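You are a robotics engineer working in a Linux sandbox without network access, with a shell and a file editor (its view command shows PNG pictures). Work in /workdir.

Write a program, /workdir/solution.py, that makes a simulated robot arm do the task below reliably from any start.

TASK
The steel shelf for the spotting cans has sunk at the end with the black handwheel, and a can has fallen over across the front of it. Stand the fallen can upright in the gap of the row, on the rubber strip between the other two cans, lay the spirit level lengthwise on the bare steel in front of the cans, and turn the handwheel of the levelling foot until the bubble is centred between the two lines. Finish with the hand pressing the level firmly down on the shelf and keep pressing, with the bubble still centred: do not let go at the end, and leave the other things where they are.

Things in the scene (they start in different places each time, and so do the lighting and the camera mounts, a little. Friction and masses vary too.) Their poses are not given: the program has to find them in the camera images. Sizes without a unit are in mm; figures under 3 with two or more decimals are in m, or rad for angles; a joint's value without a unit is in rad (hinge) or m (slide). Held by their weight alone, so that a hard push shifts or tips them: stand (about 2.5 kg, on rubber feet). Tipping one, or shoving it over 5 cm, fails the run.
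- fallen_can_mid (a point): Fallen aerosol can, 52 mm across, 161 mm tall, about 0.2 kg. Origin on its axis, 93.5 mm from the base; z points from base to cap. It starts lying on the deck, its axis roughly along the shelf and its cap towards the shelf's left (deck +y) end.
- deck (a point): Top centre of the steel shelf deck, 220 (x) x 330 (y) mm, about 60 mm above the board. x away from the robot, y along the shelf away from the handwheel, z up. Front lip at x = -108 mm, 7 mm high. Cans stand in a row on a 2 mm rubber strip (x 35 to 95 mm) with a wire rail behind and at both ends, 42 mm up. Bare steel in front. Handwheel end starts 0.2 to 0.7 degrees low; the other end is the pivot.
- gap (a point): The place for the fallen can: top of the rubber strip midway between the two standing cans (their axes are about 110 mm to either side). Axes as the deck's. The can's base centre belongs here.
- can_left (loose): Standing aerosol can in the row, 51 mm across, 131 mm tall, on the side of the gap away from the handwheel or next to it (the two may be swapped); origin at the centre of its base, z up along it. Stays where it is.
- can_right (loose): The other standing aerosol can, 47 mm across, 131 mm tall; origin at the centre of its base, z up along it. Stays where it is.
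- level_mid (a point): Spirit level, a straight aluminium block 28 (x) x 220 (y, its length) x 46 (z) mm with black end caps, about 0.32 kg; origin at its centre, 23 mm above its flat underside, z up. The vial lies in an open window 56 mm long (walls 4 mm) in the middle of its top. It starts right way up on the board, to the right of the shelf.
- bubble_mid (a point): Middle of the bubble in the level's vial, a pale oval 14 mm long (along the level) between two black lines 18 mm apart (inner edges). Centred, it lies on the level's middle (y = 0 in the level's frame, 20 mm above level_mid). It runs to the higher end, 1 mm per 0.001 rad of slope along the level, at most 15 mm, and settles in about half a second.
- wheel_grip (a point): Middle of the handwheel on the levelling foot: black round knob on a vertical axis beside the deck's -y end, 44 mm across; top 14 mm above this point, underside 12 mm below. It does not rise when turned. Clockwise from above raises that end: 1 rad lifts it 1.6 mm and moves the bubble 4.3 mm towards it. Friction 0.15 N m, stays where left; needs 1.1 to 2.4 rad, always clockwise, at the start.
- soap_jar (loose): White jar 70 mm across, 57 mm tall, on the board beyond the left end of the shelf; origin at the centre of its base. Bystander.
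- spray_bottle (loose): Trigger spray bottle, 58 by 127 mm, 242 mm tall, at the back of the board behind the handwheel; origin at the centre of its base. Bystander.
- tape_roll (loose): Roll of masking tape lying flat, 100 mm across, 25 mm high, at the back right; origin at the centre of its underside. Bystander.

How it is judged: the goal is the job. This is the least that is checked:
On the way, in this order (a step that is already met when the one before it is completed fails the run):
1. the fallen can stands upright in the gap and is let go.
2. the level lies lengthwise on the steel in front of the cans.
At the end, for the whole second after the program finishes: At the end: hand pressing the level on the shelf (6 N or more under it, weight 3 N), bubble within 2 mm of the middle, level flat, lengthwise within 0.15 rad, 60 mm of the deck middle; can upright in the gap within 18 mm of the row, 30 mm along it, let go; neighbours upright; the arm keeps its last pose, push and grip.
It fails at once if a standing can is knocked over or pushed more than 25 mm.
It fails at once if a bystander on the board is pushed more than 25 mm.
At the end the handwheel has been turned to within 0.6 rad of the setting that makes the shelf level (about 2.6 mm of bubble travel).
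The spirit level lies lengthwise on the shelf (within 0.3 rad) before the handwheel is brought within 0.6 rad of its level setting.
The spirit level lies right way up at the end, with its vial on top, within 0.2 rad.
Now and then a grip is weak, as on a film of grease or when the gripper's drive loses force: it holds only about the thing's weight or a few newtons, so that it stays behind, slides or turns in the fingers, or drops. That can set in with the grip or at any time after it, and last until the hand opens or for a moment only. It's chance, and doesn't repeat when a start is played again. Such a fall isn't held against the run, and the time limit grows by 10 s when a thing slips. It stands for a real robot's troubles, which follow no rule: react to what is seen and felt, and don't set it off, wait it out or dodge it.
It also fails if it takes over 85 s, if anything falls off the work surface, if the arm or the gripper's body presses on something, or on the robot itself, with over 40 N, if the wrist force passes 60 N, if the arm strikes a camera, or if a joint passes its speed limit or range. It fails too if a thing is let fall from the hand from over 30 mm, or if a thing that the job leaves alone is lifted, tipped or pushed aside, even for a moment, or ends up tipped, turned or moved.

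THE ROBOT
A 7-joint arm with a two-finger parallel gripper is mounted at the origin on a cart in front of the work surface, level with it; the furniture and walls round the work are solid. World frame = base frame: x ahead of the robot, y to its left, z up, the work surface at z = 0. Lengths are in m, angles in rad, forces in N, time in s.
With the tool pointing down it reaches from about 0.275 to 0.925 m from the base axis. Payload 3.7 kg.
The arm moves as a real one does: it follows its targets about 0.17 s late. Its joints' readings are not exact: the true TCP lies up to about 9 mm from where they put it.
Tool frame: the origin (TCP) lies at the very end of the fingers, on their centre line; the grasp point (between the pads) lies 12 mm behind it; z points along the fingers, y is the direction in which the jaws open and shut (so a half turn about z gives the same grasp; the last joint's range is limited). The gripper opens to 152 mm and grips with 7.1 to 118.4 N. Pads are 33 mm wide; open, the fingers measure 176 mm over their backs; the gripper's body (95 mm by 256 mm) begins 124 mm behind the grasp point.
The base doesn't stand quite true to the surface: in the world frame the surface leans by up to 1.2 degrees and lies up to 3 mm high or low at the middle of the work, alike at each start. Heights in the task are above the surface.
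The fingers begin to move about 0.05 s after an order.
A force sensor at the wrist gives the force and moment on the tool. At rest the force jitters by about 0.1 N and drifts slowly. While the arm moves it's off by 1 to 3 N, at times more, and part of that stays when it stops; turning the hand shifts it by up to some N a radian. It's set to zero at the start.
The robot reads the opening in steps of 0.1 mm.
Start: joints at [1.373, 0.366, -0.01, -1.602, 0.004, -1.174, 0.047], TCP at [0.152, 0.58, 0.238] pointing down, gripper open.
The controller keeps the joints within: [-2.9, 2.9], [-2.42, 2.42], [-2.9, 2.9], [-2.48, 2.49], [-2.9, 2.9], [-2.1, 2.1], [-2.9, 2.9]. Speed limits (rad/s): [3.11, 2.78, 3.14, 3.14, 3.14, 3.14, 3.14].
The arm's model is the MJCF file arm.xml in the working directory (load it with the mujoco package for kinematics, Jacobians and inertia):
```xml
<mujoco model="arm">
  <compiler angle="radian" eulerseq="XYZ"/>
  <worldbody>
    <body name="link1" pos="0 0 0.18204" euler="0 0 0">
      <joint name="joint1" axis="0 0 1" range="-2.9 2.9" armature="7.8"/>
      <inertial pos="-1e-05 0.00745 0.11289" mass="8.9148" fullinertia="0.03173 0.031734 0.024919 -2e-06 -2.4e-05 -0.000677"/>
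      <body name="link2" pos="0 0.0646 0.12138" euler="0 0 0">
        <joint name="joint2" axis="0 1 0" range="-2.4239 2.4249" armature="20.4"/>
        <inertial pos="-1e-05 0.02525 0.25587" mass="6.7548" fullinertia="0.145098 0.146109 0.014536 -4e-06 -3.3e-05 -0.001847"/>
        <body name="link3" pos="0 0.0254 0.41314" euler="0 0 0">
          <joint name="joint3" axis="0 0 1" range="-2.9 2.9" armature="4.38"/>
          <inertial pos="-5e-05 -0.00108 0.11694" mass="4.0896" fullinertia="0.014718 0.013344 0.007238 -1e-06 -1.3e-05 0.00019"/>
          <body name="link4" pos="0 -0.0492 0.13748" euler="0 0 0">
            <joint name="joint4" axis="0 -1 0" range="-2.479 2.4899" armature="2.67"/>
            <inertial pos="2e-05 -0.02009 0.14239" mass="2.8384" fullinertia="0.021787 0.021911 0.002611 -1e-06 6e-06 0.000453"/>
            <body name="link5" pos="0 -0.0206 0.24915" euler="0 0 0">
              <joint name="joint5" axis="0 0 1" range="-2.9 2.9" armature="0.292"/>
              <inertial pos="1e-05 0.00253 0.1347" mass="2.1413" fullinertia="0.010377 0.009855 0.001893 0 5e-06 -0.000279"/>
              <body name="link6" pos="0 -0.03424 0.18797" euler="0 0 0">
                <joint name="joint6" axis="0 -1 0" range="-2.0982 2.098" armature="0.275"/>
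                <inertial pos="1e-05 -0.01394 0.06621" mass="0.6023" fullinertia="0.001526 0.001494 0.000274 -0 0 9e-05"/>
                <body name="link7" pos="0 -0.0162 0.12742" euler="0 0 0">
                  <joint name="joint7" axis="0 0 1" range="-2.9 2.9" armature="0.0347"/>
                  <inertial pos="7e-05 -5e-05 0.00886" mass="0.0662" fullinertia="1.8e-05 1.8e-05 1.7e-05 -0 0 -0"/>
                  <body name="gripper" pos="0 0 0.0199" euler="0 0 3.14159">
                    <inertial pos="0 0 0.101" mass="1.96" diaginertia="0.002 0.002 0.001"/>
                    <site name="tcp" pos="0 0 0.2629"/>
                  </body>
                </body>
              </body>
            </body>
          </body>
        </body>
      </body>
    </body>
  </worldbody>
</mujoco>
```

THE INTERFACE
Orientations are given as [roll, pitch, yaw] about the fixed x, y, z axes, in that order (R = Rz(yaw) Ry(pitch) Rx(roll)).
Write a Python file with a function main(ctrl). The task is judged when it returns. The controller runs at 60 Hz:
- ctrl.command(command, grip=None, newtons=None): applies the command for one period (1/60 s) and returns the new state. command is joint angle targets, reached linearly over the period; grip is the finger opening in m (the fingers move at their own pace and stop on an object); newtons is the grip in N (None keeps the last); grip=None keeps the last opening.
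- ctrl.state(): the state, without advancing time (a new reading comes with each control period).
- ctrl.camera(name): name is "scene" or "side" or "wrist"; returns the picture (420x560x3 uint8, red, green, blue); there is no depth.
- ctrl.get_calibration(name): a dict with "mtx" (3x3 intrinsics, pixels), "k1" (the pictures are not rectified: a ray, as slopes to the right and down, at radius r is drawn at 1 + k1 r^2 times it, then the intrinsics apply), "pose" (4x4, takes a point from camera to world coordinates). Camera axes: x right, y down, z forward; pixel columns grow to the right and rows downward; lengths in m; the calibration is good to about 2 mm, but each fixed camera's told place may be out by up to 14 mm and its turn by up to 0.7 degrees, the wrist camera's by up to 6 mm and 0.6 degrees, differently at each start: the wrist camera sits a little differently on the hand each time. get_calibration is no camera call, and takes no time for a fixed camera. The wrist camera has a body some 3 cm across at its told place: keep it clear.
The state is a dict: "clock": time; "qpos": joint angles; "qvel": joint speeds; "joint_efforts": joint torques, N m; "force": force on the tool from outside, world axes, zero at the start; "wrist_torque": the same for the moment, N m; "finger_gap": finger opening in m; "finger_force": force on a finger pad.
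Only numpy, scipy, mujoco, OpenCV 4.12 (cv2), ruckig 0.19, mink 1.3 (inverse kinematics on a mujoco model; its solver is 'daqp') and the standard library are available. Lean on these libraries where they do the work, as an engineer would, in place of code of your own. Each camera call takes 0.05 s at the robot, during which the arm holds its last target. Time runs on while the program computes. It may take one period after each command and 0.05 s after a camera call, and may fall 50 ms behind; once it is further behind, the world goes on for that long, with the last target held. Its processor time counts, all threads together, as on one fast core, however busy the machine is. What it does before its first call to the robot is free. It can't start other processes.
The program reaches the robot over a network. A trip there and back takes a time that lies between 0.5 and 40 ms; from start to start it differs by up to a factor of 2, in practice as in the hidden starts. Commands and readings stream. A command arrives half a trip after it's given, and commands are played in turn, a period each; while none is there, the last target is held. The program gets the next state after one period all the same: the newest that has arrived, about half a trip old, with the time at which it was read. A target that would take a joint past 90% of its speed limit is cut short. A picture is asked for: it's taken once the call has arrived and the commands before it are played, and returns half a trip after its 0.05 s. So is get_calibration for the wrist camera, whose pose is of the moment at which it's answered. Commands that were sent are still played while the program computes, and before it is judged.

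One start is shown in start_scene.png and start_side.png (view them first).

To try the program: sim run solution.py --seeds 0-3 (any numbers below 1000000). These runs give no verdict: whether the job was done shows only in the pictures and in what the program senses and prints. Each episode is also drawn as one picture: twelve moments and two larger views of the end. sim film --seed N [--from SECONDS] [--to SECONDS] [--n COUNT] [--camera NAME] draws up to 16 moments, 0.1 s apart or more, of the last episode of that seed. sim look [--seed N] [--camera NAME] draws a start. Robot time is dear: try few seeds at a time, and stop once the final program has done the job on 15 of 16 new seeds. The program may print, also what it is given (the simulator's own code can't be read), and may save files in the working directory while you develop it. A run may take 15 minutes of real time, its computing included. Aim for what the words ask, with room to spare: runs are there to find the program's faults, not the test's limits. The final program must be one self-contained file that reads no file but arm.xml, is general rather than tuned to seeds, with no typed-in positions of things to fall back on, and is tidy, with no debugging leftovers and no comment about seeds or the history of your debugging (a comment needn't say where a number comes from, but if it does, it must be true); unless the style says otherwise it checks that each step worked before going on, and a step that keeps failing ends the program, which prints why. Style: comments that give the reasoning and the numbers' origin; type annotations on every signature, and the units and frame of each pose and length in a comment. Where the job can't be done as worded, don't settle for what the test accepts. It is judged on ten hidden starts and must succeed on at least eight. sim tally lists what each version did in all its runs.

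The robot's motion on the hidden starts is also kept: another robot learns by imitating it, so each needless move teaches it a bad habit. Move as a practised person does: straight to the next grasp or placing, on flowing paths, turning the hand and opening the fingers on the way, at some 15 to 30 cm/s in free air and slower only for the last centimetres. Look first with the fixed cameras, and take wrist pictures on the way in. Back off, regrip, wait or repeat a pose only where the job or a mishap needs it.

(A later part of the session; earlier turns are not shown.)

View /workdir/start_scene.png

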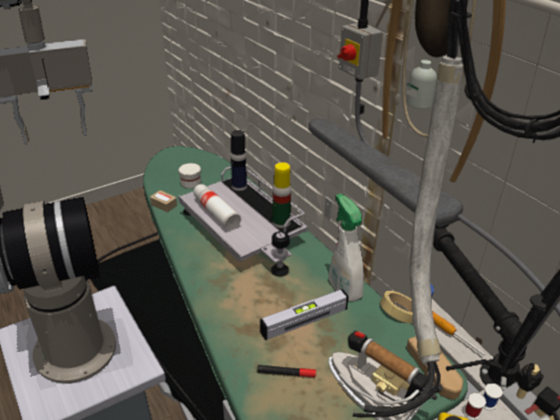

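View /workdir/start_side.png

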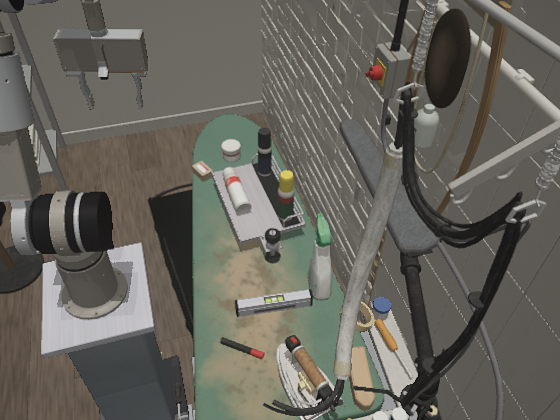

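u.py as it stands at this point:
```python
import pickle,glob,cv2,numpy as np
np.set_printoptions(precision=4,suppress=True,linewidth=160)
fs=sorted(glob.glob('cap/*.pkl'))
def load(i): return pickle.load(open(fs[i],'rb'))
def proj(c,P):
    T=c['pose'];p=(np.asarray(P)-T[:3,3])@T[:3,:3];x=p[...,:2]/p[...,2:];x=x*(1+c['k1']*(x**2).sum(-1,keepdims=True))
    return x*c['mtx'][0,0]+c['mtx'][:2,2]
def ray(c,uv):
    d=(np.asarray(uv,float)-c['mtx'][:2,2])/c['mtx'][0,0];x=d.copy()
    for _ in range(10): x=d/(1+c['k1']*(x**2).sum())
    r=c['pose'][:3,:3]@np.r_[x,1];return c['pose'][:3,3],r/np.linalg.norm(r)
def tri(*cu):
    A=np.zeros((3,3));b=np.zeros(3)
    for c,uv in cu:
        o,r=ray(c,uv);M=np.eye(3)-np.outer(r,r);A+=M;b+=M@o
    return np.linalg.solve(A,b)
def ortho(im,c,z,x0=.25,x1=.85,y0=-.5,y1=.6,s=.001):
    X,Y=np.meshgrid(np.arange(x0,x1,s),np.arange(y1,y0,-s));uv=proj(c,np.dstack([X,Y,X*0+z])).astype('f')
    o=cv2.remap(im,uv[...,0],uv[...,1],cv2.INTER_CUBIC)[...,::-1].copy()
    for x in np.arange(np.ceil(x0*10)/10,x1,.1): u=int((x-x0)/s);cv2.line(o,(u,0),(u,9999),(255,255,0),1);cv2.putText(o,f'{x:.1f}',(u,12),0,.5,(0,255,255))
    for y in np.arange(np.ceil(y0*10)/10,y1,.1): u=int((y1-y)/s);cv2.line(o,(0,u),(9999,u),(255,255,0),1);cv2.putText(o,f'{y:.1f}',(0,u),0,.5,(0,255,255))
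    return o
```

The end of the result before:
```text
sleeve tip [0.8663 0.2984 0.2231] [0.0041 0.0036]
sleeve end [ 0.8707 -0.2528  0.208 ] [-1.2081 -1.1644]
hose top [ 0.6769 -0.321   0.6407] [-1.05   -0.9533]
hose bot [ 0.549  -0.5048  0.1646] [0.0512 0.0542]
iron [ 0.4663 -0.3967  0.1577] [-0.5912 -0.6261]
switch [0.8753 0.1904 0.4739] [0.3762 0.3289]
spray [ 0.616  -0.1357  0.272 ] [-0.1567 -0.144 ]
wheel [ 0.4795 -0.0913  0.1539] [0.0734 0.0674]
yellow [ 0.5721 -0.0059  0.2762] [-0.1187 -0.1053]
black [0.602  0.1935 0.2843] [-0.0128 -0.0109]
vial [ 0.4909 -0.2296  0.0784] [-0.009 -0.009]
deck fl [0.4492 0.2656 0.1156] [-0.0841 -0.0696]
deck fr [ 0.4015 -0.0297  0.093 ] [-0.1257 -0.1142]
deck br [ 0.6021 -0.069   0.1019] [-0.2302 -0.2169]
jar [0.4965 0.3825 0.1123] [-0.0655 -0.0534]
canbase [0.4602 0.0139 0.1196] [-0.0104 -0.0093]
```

```bash
cd /workdir; cat > ex1.py <<'E'
import numpy as np, cv2, pickle, os, time, mujoco
from scipy.spatial.transform import Rotation as Rot, Slerp
m=mujoco.MjModel.from_xml_path('arm.xml');d=mujoco.MjData(m)
def fk(q):
    d.qpos[:]=q;mujoco.mj_kinematics(m,d);mujoco.mj_comPos(m,d);return d.site_xpos[0].copy(),d.site_xmat[0].reshape(3,3).copy()
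def ik(p,R,q,n=100):
    q=q.copy();J=np.zeros((6,7))
    for _ in range(n):
        p0,R0=fk(q);mujoco.mj_jacSite(m,d,J[:3],J[3:],0)
        e=np.r_[p-p0,Rot.from_matrix(R@R0.T).as_rotvec()];Ji=J.T@np.linalg.inv(J@J.T+1e-5*np.eye(6))
        dq=Ji@e+(np.eye(7)-Ji@J)@np.array([0,0,-.2*q[2],0,0,0,0]);q+=dq/max(1,abs(dq).max()/.2)
    return q
def down(yaw,tx=0,ty=0): return Rot.from_euler('xy',[tx,ty]).as_matrix()@Rot.from_euler('xyz',[np.pi,0,yaw]).as_matrix()
def main(ctrl):
    out=[];q=np.array(ctrl.state()['qpos']);p,R=fk(q);print(p,R)
    c=ctrl.get_calibration('wrist')['pose'];print(R.T@(c[:3,3]-p),R.T@c[:3,:3])
    y0=np.arctan2(R[1,0],R[0,0]);print(y0)
    log=[]
    def snap():
        out.append({n:(ctrl.camera(n),ctrl.get_calibration(n)) for n in('wrist','scene','side')}|{'state':ctrl.state()})
    snap()
    y=y0-1.32
    for (P,RR,g) in [([.40,.3,.3],down(y),.152),([.45,.13,.28],down(y),.1),([.45,-.05,.3],down(y),.06),([.42,-.2,.3],down(y),0),([.45,.13,.25],down(y,0,-.45),.152),([.44,.1,.28],down(y+1.57),.08),([.40,-.1,.3],down(y-.9),.08)]:
        q1=ik(np.array(P),RR,q);print(q1.round(2))
        for s in np.linspace(0,1,110):
            qq=q+(q1-q)*(10*s**3-15*s**4+6*s**5);st=ctrl.command(qq,grip=g);log.append((qq,st))
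        q=q1
        for _ in range(30): log.append((q,ctrl.command(q)))
        snap()
    pickle.dump((out,log),open('ex1.pkl','wb'))
E
sim run ex1.py --seeds 0; python -c "
from u import *
o,l=pickle.load(open('ex1.pkl','rb'))
ims=[x['wrist'][0][...,::-1] for x in o]
for i,x in enumerate(ims): cv2.imwrite(f'w{i}.png',cv2.resize(x,None,fx=3,fy=3,interpolation=cv2.INTER_CUBIC))
cv2.imwrite('a.png',np.vstack([np.hstack(ims[:4]),np.hstack(ims[4:]),np.hstack([x['scene'][0][...,::-1] for x in o[4:]])]))"
```

View /workdir/a.png

```text
seed 0: stopped at 0.92 s: the arm or the gripper's body pressed on something with over 40 N (arm forearm on ceiling_chain_c8) (0.92 s)
  peaks (forces smoothed over 0.04 s; joint_speed as a share of its limit): {'wrist_N': 5.16, 'joint_speed': 0.15}
  printed:
    [0.15162143 0.5800124  0.23776186] [[ 2.52956351e-01  9.67477597e-01 -4.28263989e-04]
     [ 9.67476509e-01 -2.52956709e-01 -1.45153577e-03]
     [-1.51266059e-03 -4.71601563e-05 -9.99998855e-01]]
    [ 0.07555021 -0.00125321 -0.2421574 ] [[ 1.32516359e-03 -9.77624535e-01 -2.10353302e-01]
     [ 9.99999114e-01  1.26953181e-03  3.99503935e-04]
     [-1.23514640e-04 -2.10353645e-01  9.77625352e-01]]
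    1.315061256923923
    [ 0.7   0.15 -0.   -1.74  0.   -1.25  0.71]
seed 0 drawn, picture: /workdir/pics/film_13_0.png
1 run
Traceback (most recent call last):
  File "<string>", line 3, in <module>
    o,l=pickle.load(open('ex1.pkl','rb'))
                    ~~~~^^^^^^^^^^^^^^^^
FileNotFoundError: [Errno 2] No such file or directory: 'ex1.pkl'
```

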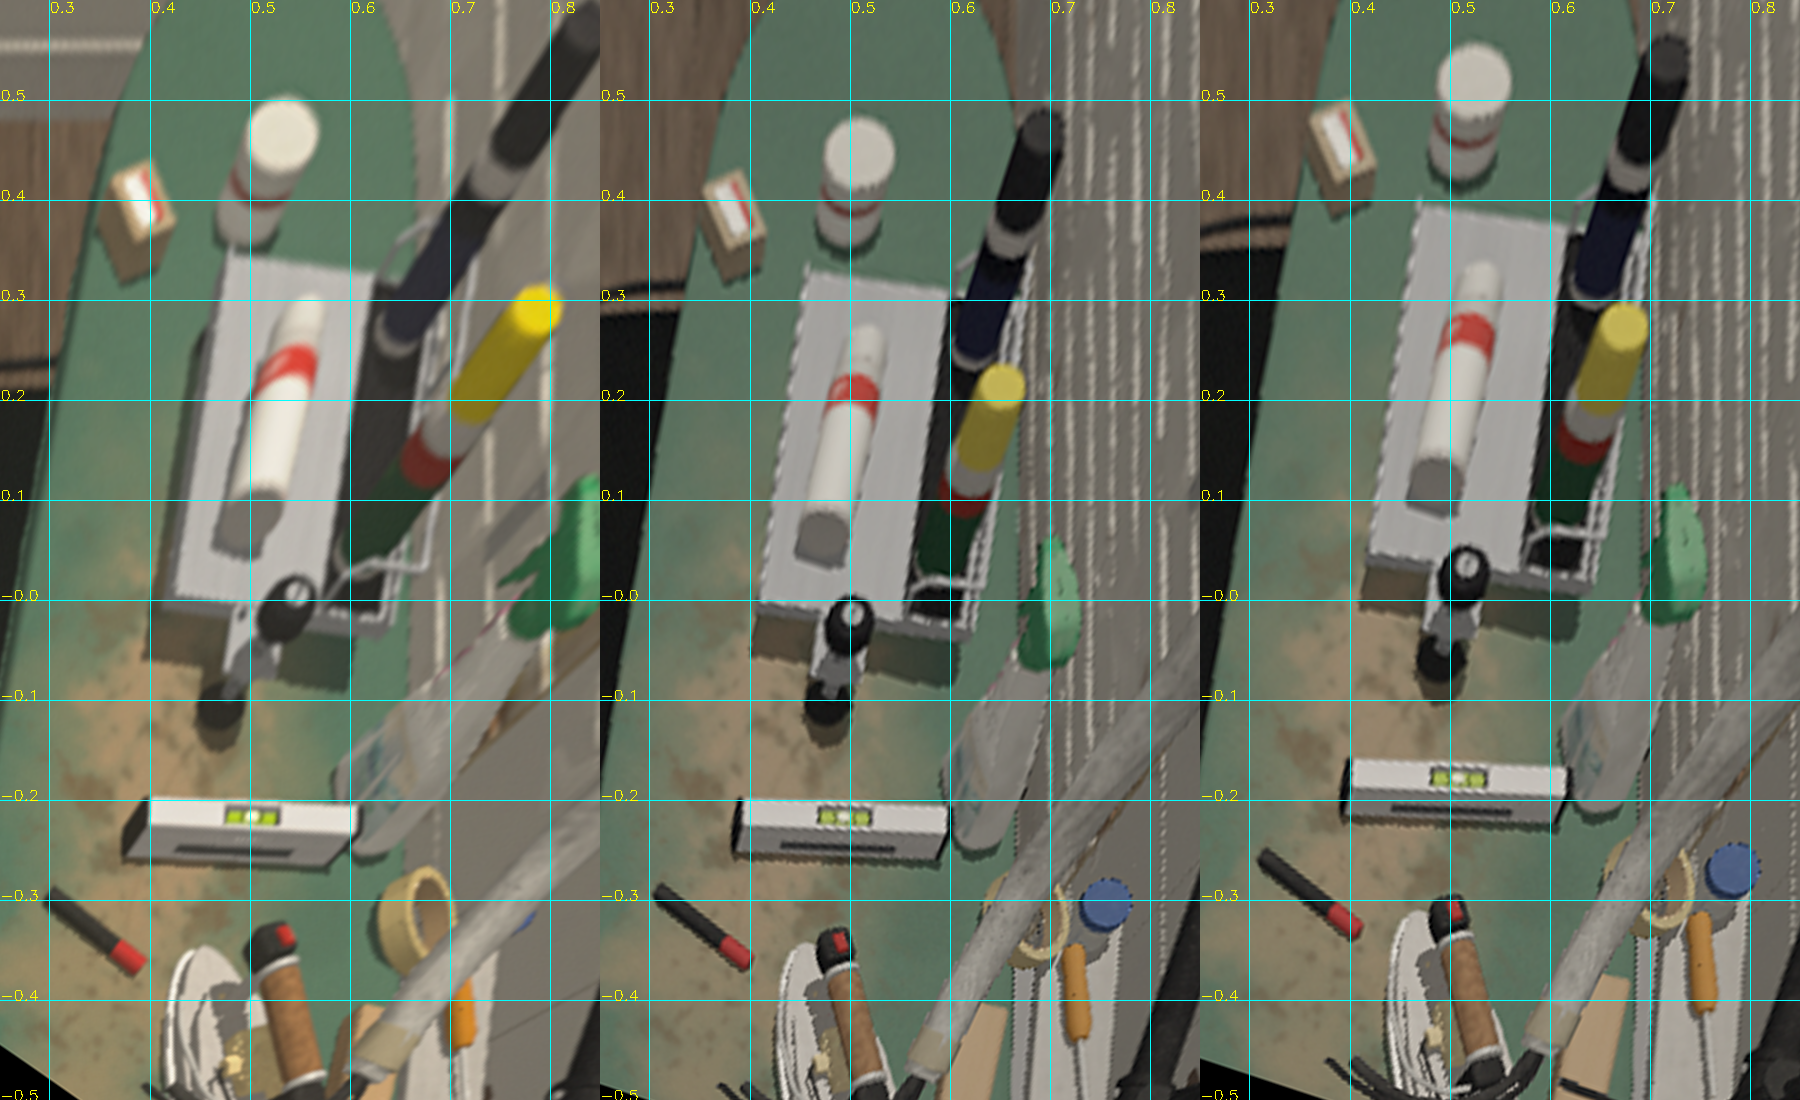

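View /workdir/pics/film_13_0.png

```bash
cd /workdir; python -c "
from u import *
d=load(0);e=load(3)
cv2.imwrite('b.png',np.vstack([np.hstack([cv2.resize(x[c][0][...,::-1],None,fx=1.8,fy=1.8,interpolation=cv2.INTER_CUBIC) for c in ('scene','side')]) for x in (d,e)]))
import ex1
ex1.fk(d['state']['qpos']);print(ex1.d.xpos)
"; sim look --camera foo
```

View /workdir/b.png

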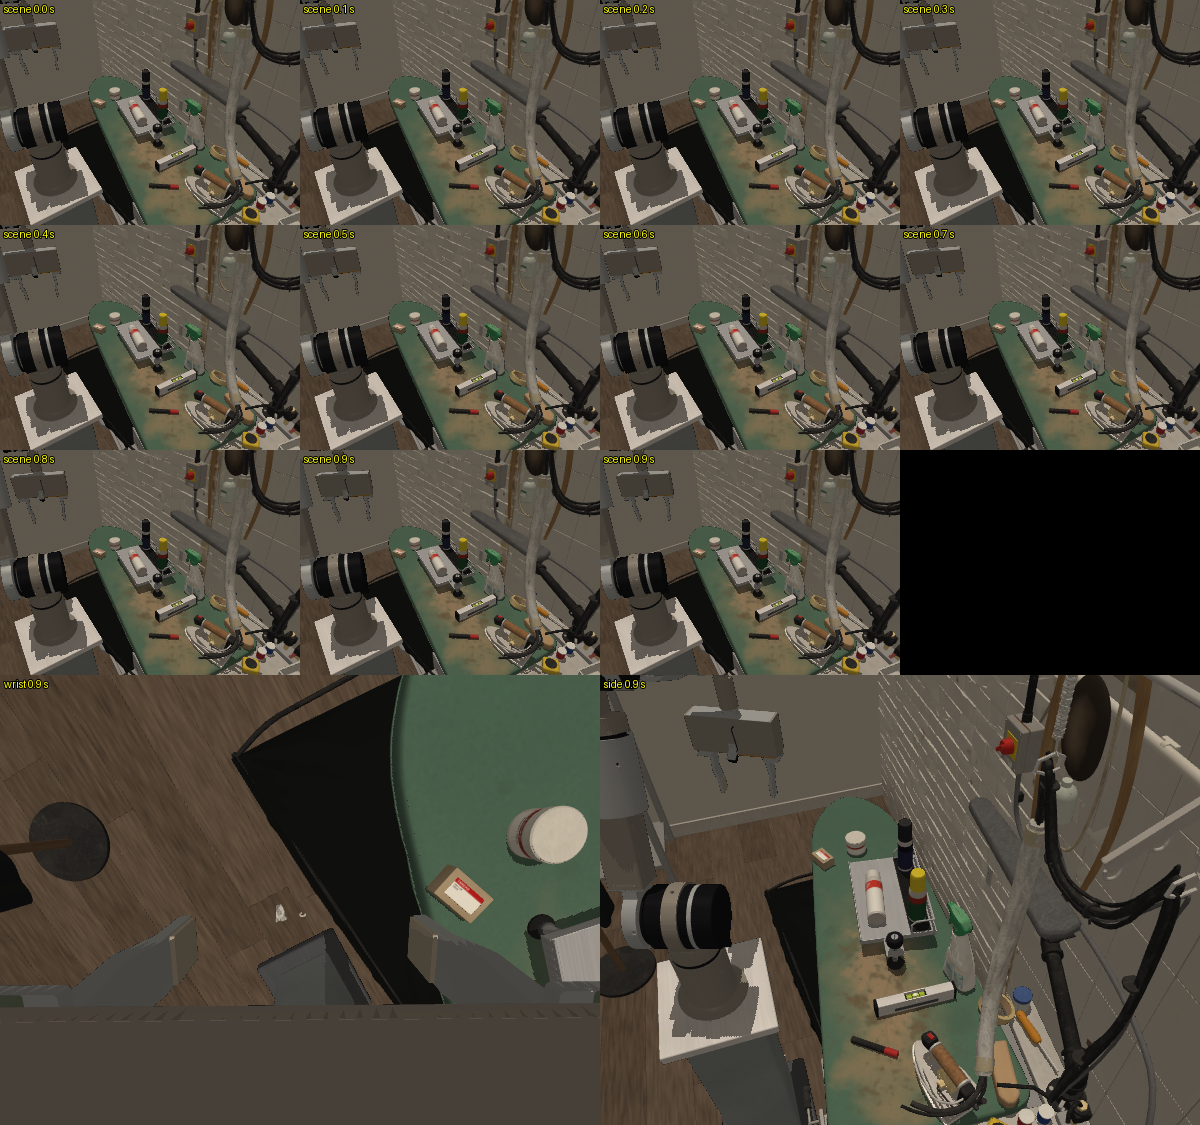

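```text
[[ 0.      0.      0.    ]
 [ 0.      0.      0.182 ]
 [-0.0633  0.0127  0.3034]
 [-0.0591  0.163   0.6891]
 [-0.0012  0.2012  0.8176]
 [ 0.0665  0.4216  0.7209]
 [ 0.136   0.584   0.648 ]
 [ 0.1517  0.5804  0.5206]
 [ 0.1517  0.5804  0.5007]]
refused: cameras: scene, side, wrist
```

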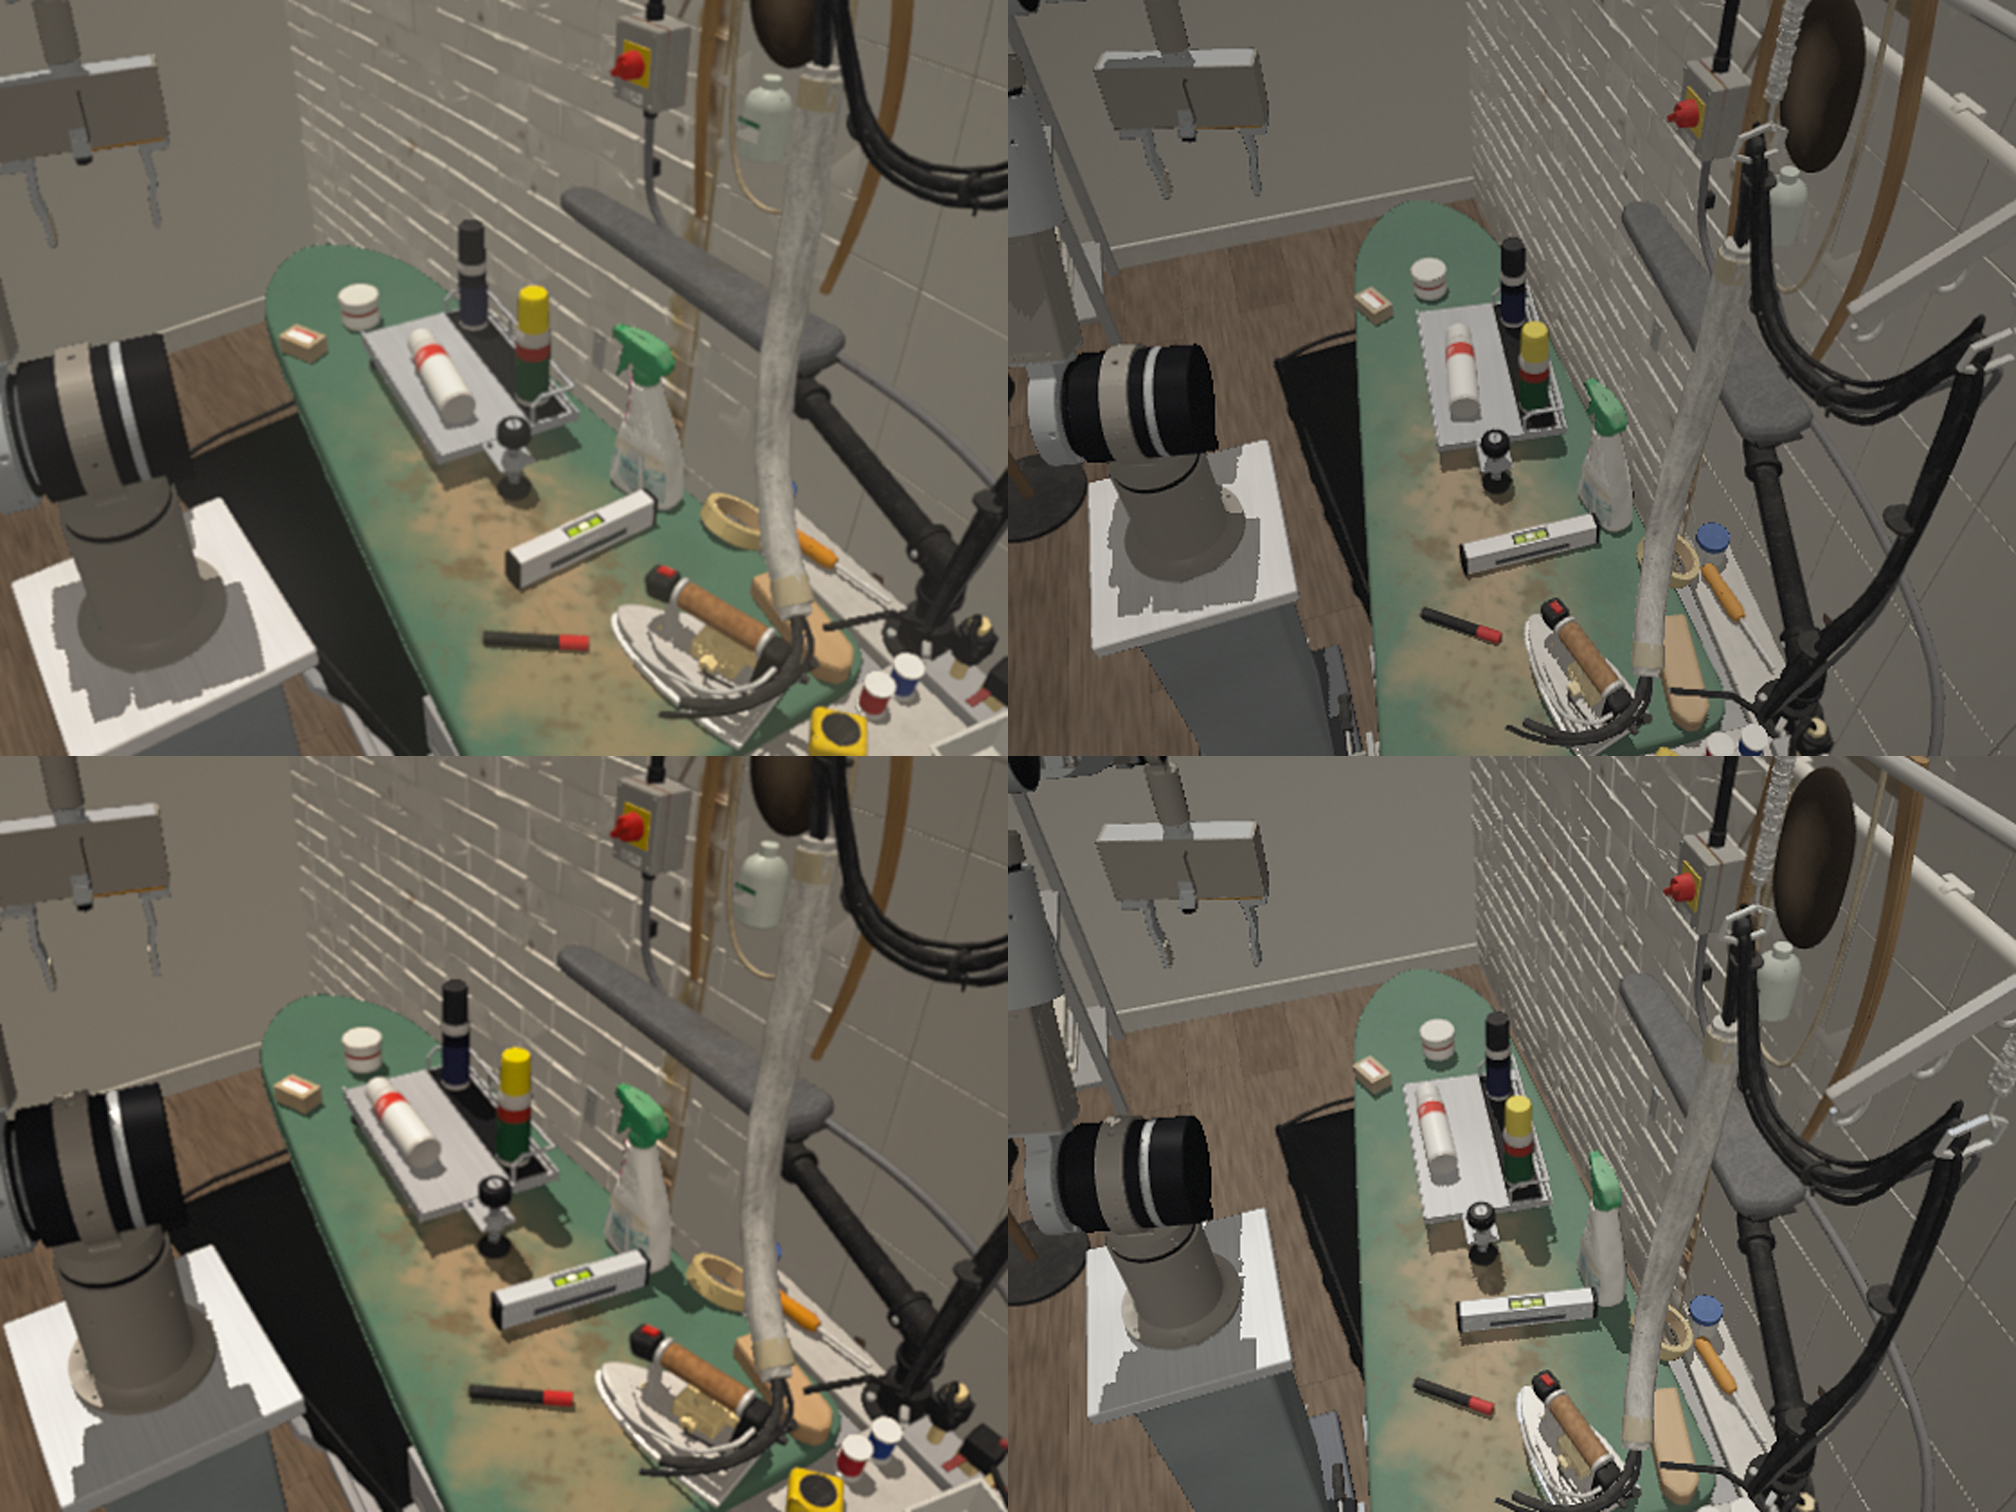

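```bash
cd /workdir; cat > ex2.py <<'E'
import numpy as np, pickle
def main(ctrl):
    out=[];q=np.array(ctrl.state()['qpos'])
    for q1 in [[1.7,.55,0,-1.45,0,-1.2,.05],[1.7,.7,0,-1.3,S*1.5,-2.0,.05],[1.7,.7,0,-1.3,S*2.1,-2.0,.05],[1.7,.7,0,-1.3,S*2.7,-2.0,.05],[2.0,.7,0,-1.3,S*2.3,-2.0,.05],[2.0,.7,0,-1.3,S*1.7,-2.0,.05]]:
        q1=np.array(q1)
        for s in np.linspace(0,1,int(50+abs(q1-q).max()*60)):
            ctrl.command(q+(q1-q)*(10*s**3-15*s**4+6*s**5))
        q=q1
        for _ in range(25): ctrl.command(q)
        out.append({n:(ctrl.camera(n),ctrl.get_calibration(n)) for n in('wrist','scene','side')}|{'state':ctrl.state()})
        pickle.dump(out,open('ex2.pkl','wb'))
E
python -c "
import ex1
for S in (1,-1): print(S,ex1.fk([1.7,.7,0,-1.3,S*1.5,-2,0])[1][:,2])
S=1 if ex1.fk([1.7,.7,0,-1.3,1.5,-2,0])[1][0,2]>0 else -1
open('ex2.py','a').write(f'S={S}\n')"
sim run ex2.py --seeds 0; python -c "
from u import *
o=pickle.load(open('ex2.pkl','rb'))
ims=[x['wrist'][0][...,::-1] for x in o]
ims+=[ims[0]*0]*6
cv2.imwrite('a.png',np.vstack([np.hstack(ims[:3]),np.hstack(ims[3:6])]))
for x in o: print(x['wrist'][1]['pose'][:3])"
```

View /workdir/a.png

```text
1 [-0.84725574 -0.51865562  0.11469113]
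-1 [ 0.95166315 -0.28492665  0.11469113]
seed 0: ran (13.87 s)
  peaks (forces smoothed over 0.04 s; joint_speed as a share of its limit): {'wrist_N': 2.28, 'joint_speed': 0.38}
seed 0 drawn, picture: /workdir/pics/film_14_0.png
1 run
[[ 0.9969  0.0751  0.0241 -0.0629]
 [ 0.0788 -0.9611 -0.2648  0.7486]
 [ 0.0033  0.2659 -0.964   0.4196]]
[[ 0.0015 -0.4995  0.8663  0.0662]
 [ 0.3783 -0.8017 -0.4628  0.7828]
 [ 0.9257  0.3284  0.1878  0.5794]]
[[-0.5581 -0.3747  0.7404  0.0062]
 [ 0.2439 -0.9269 -0.2853  0.8164]
 [ 0.7932  0.0213  0.6087  0.6694]]
[[-0.9208 -0.0859  0.3805 -0.0971]
 [ 0.0103 -0.9805 -0.1965  0.8241]
 [ 0.3899 -0.177   0.9037  0.7153]]
[[-0.7292  0.0006  0.6843 -0.2655]
 [-0.0419 -0.9982 -0.0438  0.779 ]
 [ 0.6831 -0.0606  0.7278  0.69  ]]
[[-0.2902 -0.2087  0.9339 -0.1846]
 [ 0.2765 -0.9526 -0.127   0.7769]
 [ 0.9162  0.2214  0.3341  0.6114]]
```

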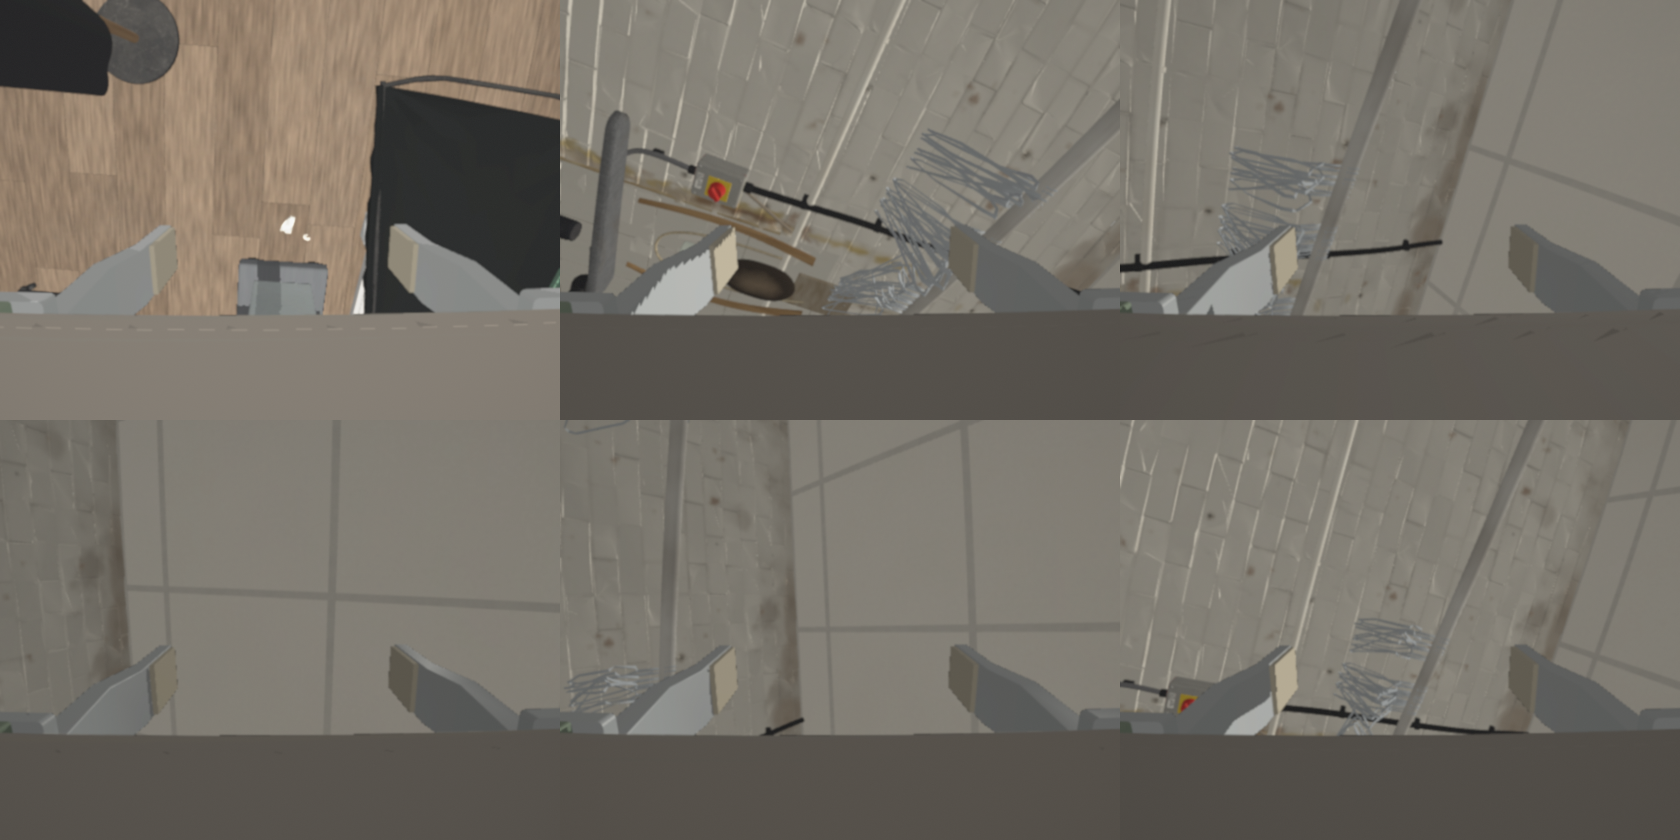

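```bash
cd /workdir; sed -i 's/for q1 in \[\[.*\]\]:/for q1 in [[1.7,.7,0,-1.3,-1.6,-2.05,2.85],[1.7,.7,0,-1.3,-2.2,-2.05,2.85],[2.0,.6,0,-1.3,-2.2,-2.05,2.85],[2.0,.6,0,-1.3,-1.6,-2.05,2.85],[2.0,.4,0,-1.6,-1.7,-2.05,2.85],[1.6,.4,0,-1.6,-1.7,-2.05,2.85]]:/' ex2.py
sim run ex2.py --seeds 0; python -c "
from u import *
o=pickle.load(open('ex2.pkl','rb'))
ims=[x['wrist'][0][...,::-1] for x in o]
ims+=[ims[0]*0]*6
cv2.imwrite('a.png',np.vstack([np.hstack(ims[:3]),np.hstack(ims[3:6])]))
for x in o: print(x['wrist'][1]['pose'][:3])"
```

View /workdir/a.png

```text
seed 0: ran (14.85 s)
  peaks (forces smoothed over 0.04 s; joint_speed as a share of its limit): {'wrist_N': 2.62, 'joint_speed': 0.46}
seed 0 drawn, picture: /workdir/pics/film_15_0.png
1 run
[[-0.0229  0.1571  0.9873  0.0084]
 [-0.641   0.7555 -0.135   0.6621]
 [-0.7672 -0.636   0.0834  0.6713]]
[[ 0.5276  0.2571  0.8096 -0.0571]
 [-0.5241  0.8486  0.0721  0.675 ]
 [-0.6685 -0.4624  0.5825  0.7174]]
[[ 0.6301 -0.0224  0.7762 -0.2355]
 [-0.282   0.9248  0.2556  0.5876]
 [-0.7235 -0.3799  0.5764  0.7825]]
[[ 0.1347 -0.0979  0.986  -0.1711]
 [-0.5465  0.8227  0.1564  0.5987]
 [-0.8265 -0.56    0.0573  0.7349]]
[[ 0.2559 -0.054   0.9652 -0.1387]
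 [-0.5813  0.7892  0.1982  0.5083]
 [-0.7724 -0.6118  0.1706  0.7672]]
[[ 0.0112  0.2556  0.9667  0.0691]
 [-0.6353  0.7484 -0.1906  0.5225]
 [-0.7722 -0.612   0.1707  0.7671]]
```

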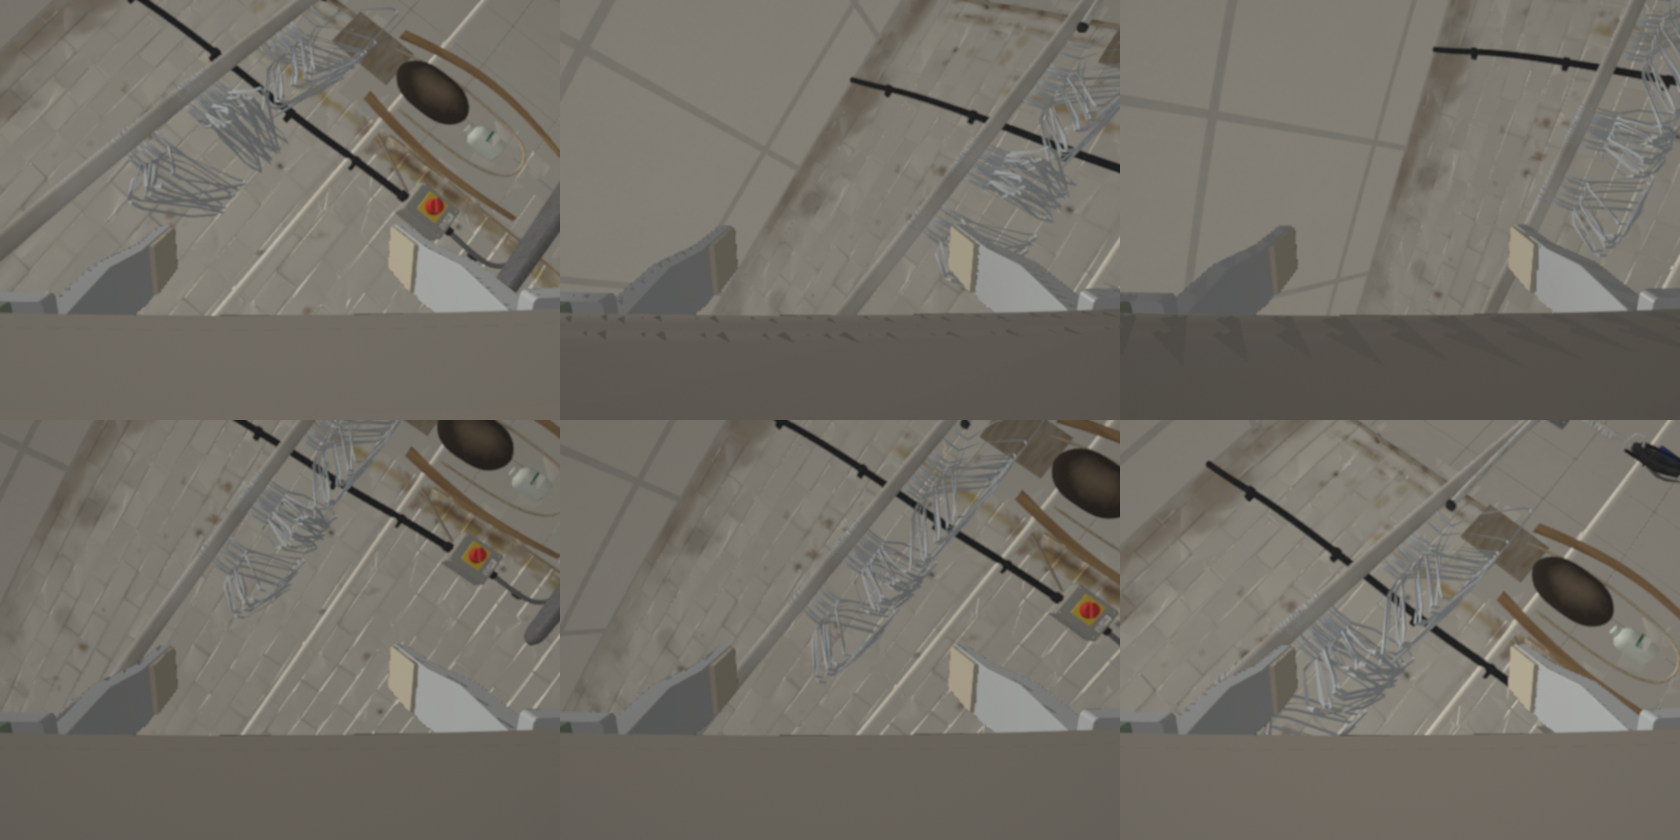

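```bash
cd /workdir; sed -i 's/for q1 in \[\[.*\]\]:/for q1 in [[1.6,.9,0,-1.0,-1.6,-2.05,0],[1.6,1.35,0,-.1,-2.85,-2.05,0],[1.6,1.35,0,.25,-2.85,-2.05,0],[1.6,1.35,0,.25,-2.5,-2.05,0],[1.3,1.35,0,.25,-2.85,-2.05,0],[1.3,1.35,0,.5,-2.6,-2.05,0]]:/' ex2.py
sim run ex2.py --seeds 0; python -c "
from u import *
o=pickle.load(open('ex2.pkl','rb'))
ims=[x['wrist'][0][...,::-1] for x in o]
ims+=[ims[0]*0]*6
cv2.imwrite('a.png',np.vstack([np.hstack(ims[:3]),np.hstack(ims[3:6])]))
for x in o: print(x['wrist'][1]['pose'][:3])"
```

View /workdir/a.png

```text
seed 0: ran (14.0 s)
  peaks (forces smoothed over 0.04 s; joint_speed as a share of its limit): {'wrist_N': 1.98, 'joint_speed': 0.39}
seed 0 drawn, picture: /workdir/pics/film_16_0.png
1 run
[[-0.0381 -0.6156  0.7871  0.1375]
 [ 0.3231 -0.753  -0.5733  0.8569]
 [ 0.9456  0.2324  0.2276  0.5596]]
[[-0.9563 -0.1643  0.2419 -0.0418]
 [-0.0615 -0.6956 -0.7158  0.9368]
 [ 0.2858 -0.6994  0.6551  0.6648]]
[[-0.9535 -0.1725  0.2471 -0.0387]
 [-0.1571 -0.4152 -0.8961  0.8307]
 [ 0.2572 -0.8932  0.3688  0.7863]]
[[-0.7922 -0.3694  0.4858  0.0262]
 [-0.2934 -0.4674 -0.8339  0.8389]
 [ 0.5351 -0.8032  0.2619  0.7743]]
[[-0.9574 -0.2878 -0.0257  0.2073]
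 [ 0.1293 -0.3471 -0.9289  0.8055]
 [ 0.2584 -0.8926  0.3695  0.7864]]
[[-0.9165 -0.3757  0.1373  0.2285]
 [-0.0978 -0.1223 -0.9877  0.7012]
 [ 0.3879 -0.9186  0.0754  0.8437]]
```

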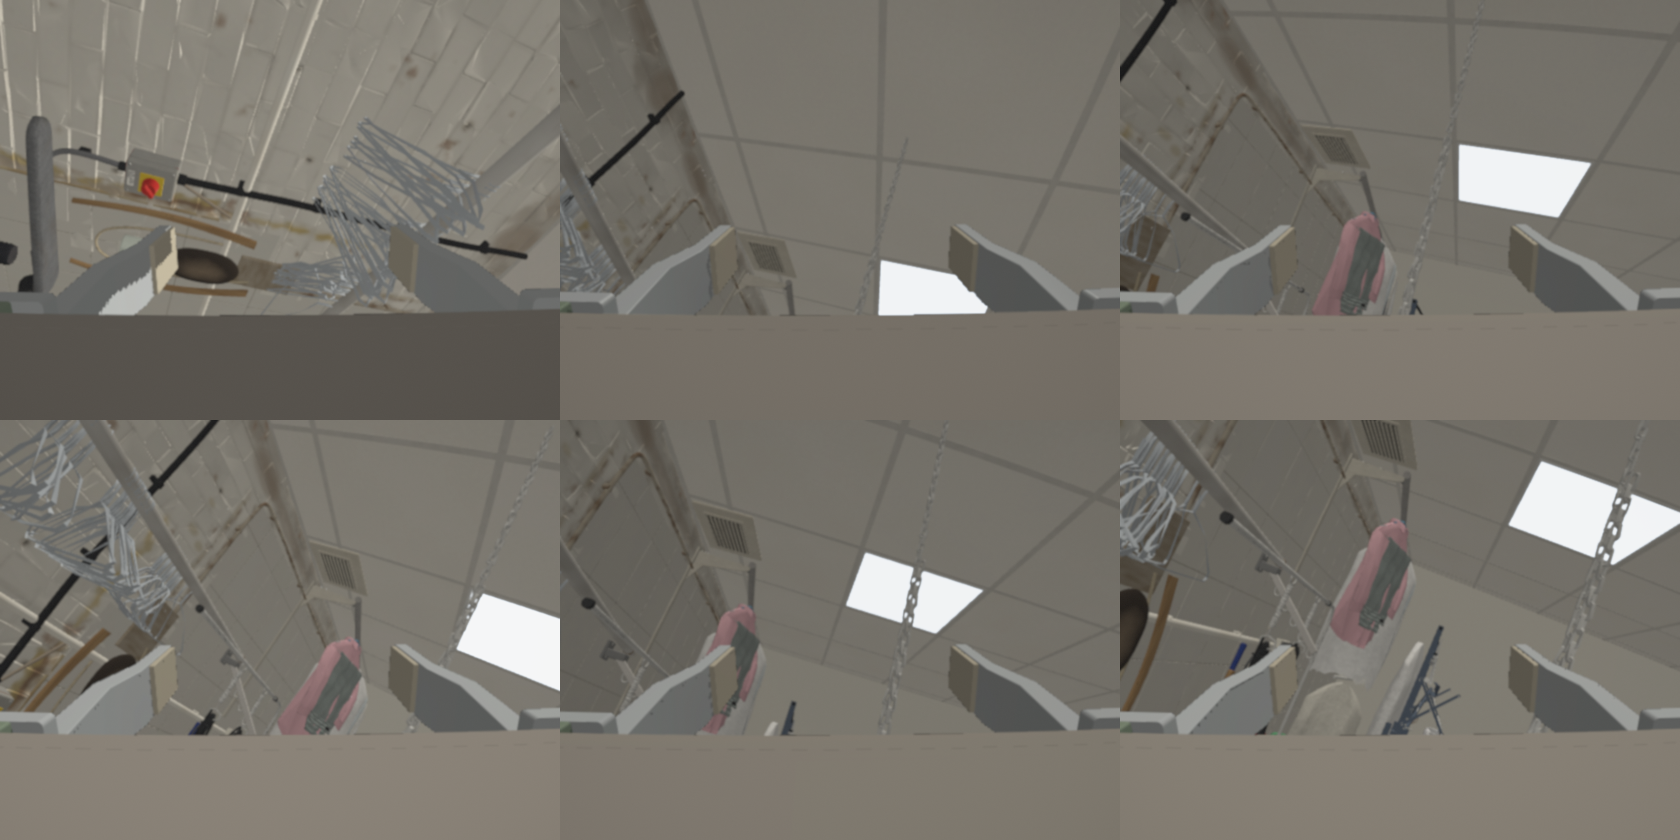

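```bash
cd /workdir; python -c "
from u import *
o=pickle.load(open('ex2.pkl','rb'))
A=[];b=[]
for i,uv in [(1,(302,310)),(1,(346,142)),(2,(290,300)),(2,(361,5)),(3,(425,280)),(3,(545,15)),(4,(326,305)),(4,(385,10)),(5,(450,235)),(5,(520,10))]:
    p,r=ray(o[i]['wrist'][1],uv);n=np.array([-r[1],r[0]]);n/=np.linalg.norm(n);A.append(n);b.append(n@p[:2])
x=np.linalg.lstsq(A,b)[0];print(x,np.array(A)@x-b)
for z in (.7,.8,.85,.9,1): print(z,proj(o[5]['wrist'][1],np.r_[x,z]))
"; cp ex2.pkl ex2c.pkl
sed -i 's/for q1 in \[\[.*\]\]:/for q1 in [[1.55,.9,0,-1.0,-1.6,-2.05,2.0],[1.45,1.45,0,.2,-2.85,-2.05,2.85],[1.3,1.45,0,.7,-2.85,-2.05,2.85],[1.15,1.45,0,.7,-2.6,-2.05,2.85]]:/' ex2.py
sim run ex2.py --seeds 1; python -c "
from u import *
o=pickle.load(open('ex2.pkl','rb'))
ims=[x['wrist'][0][...,::-1].copy() for x in o]
ims+=[ims[0]*0]*6
cv2.imwrite('a.png',cv2.resize(np.vstack([np.hstack(ims[:2]),np.hstack(ims[2:4])]),None,fx=1.5,fy=1.5))
for x in o: print(x['wrist'][1]['pose'][:3])"
```

View /workdir/a.png

```text
[0.0731 0.2039] [ 0.008   0.0004  0.0032 -0.0015 -0.0022 -0.0094  0.0034 -0.0014  0.0054 -0.0058]
0.7 [381.5959 398.2435]
0.8 [409.713  328.0107]
0.85 [423.2871 293.1576]
0.9 [436.4794 258.6763]
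1 [461.5699 191.3355]
seed 1: ran (10.97 s)
  peaks (forces smoothed over 0.04 s; joint_speed as a share of its limit): {'wrist_N': 1.89, 'joint_speed': 0.42}
seed 1 drawn, picture: /workdir/pics/film_17_1.png
1 run
[[-0.426   0.0294  0.9042  0.1278]
 [-0.8933  0.1446 -0.4256  0.7835]
 [-0.1432 -0.9891 -0.0354  0.6552]]
[[ 0.8583  0.4387  0.2661  0.038 ]
 [-0.2208  0.784  -0.5802  0.7866]
 [-0.4631  0.4392  0.7698  0.5887]]
[[ 0.8787  0.4676  0.0957  0.1193]
 [-0.1196  0.4098 -0.9043  0.6435]
 [-0.4621  0.7832  0.416   0.6754]]
[[ 0.7956  0.576   0.1876  0.2438]
 [-0.0609  0.3841 -0.9213  0.601 ]
 [-0.6027  0.7216  0.3407  0.679 ]]
```

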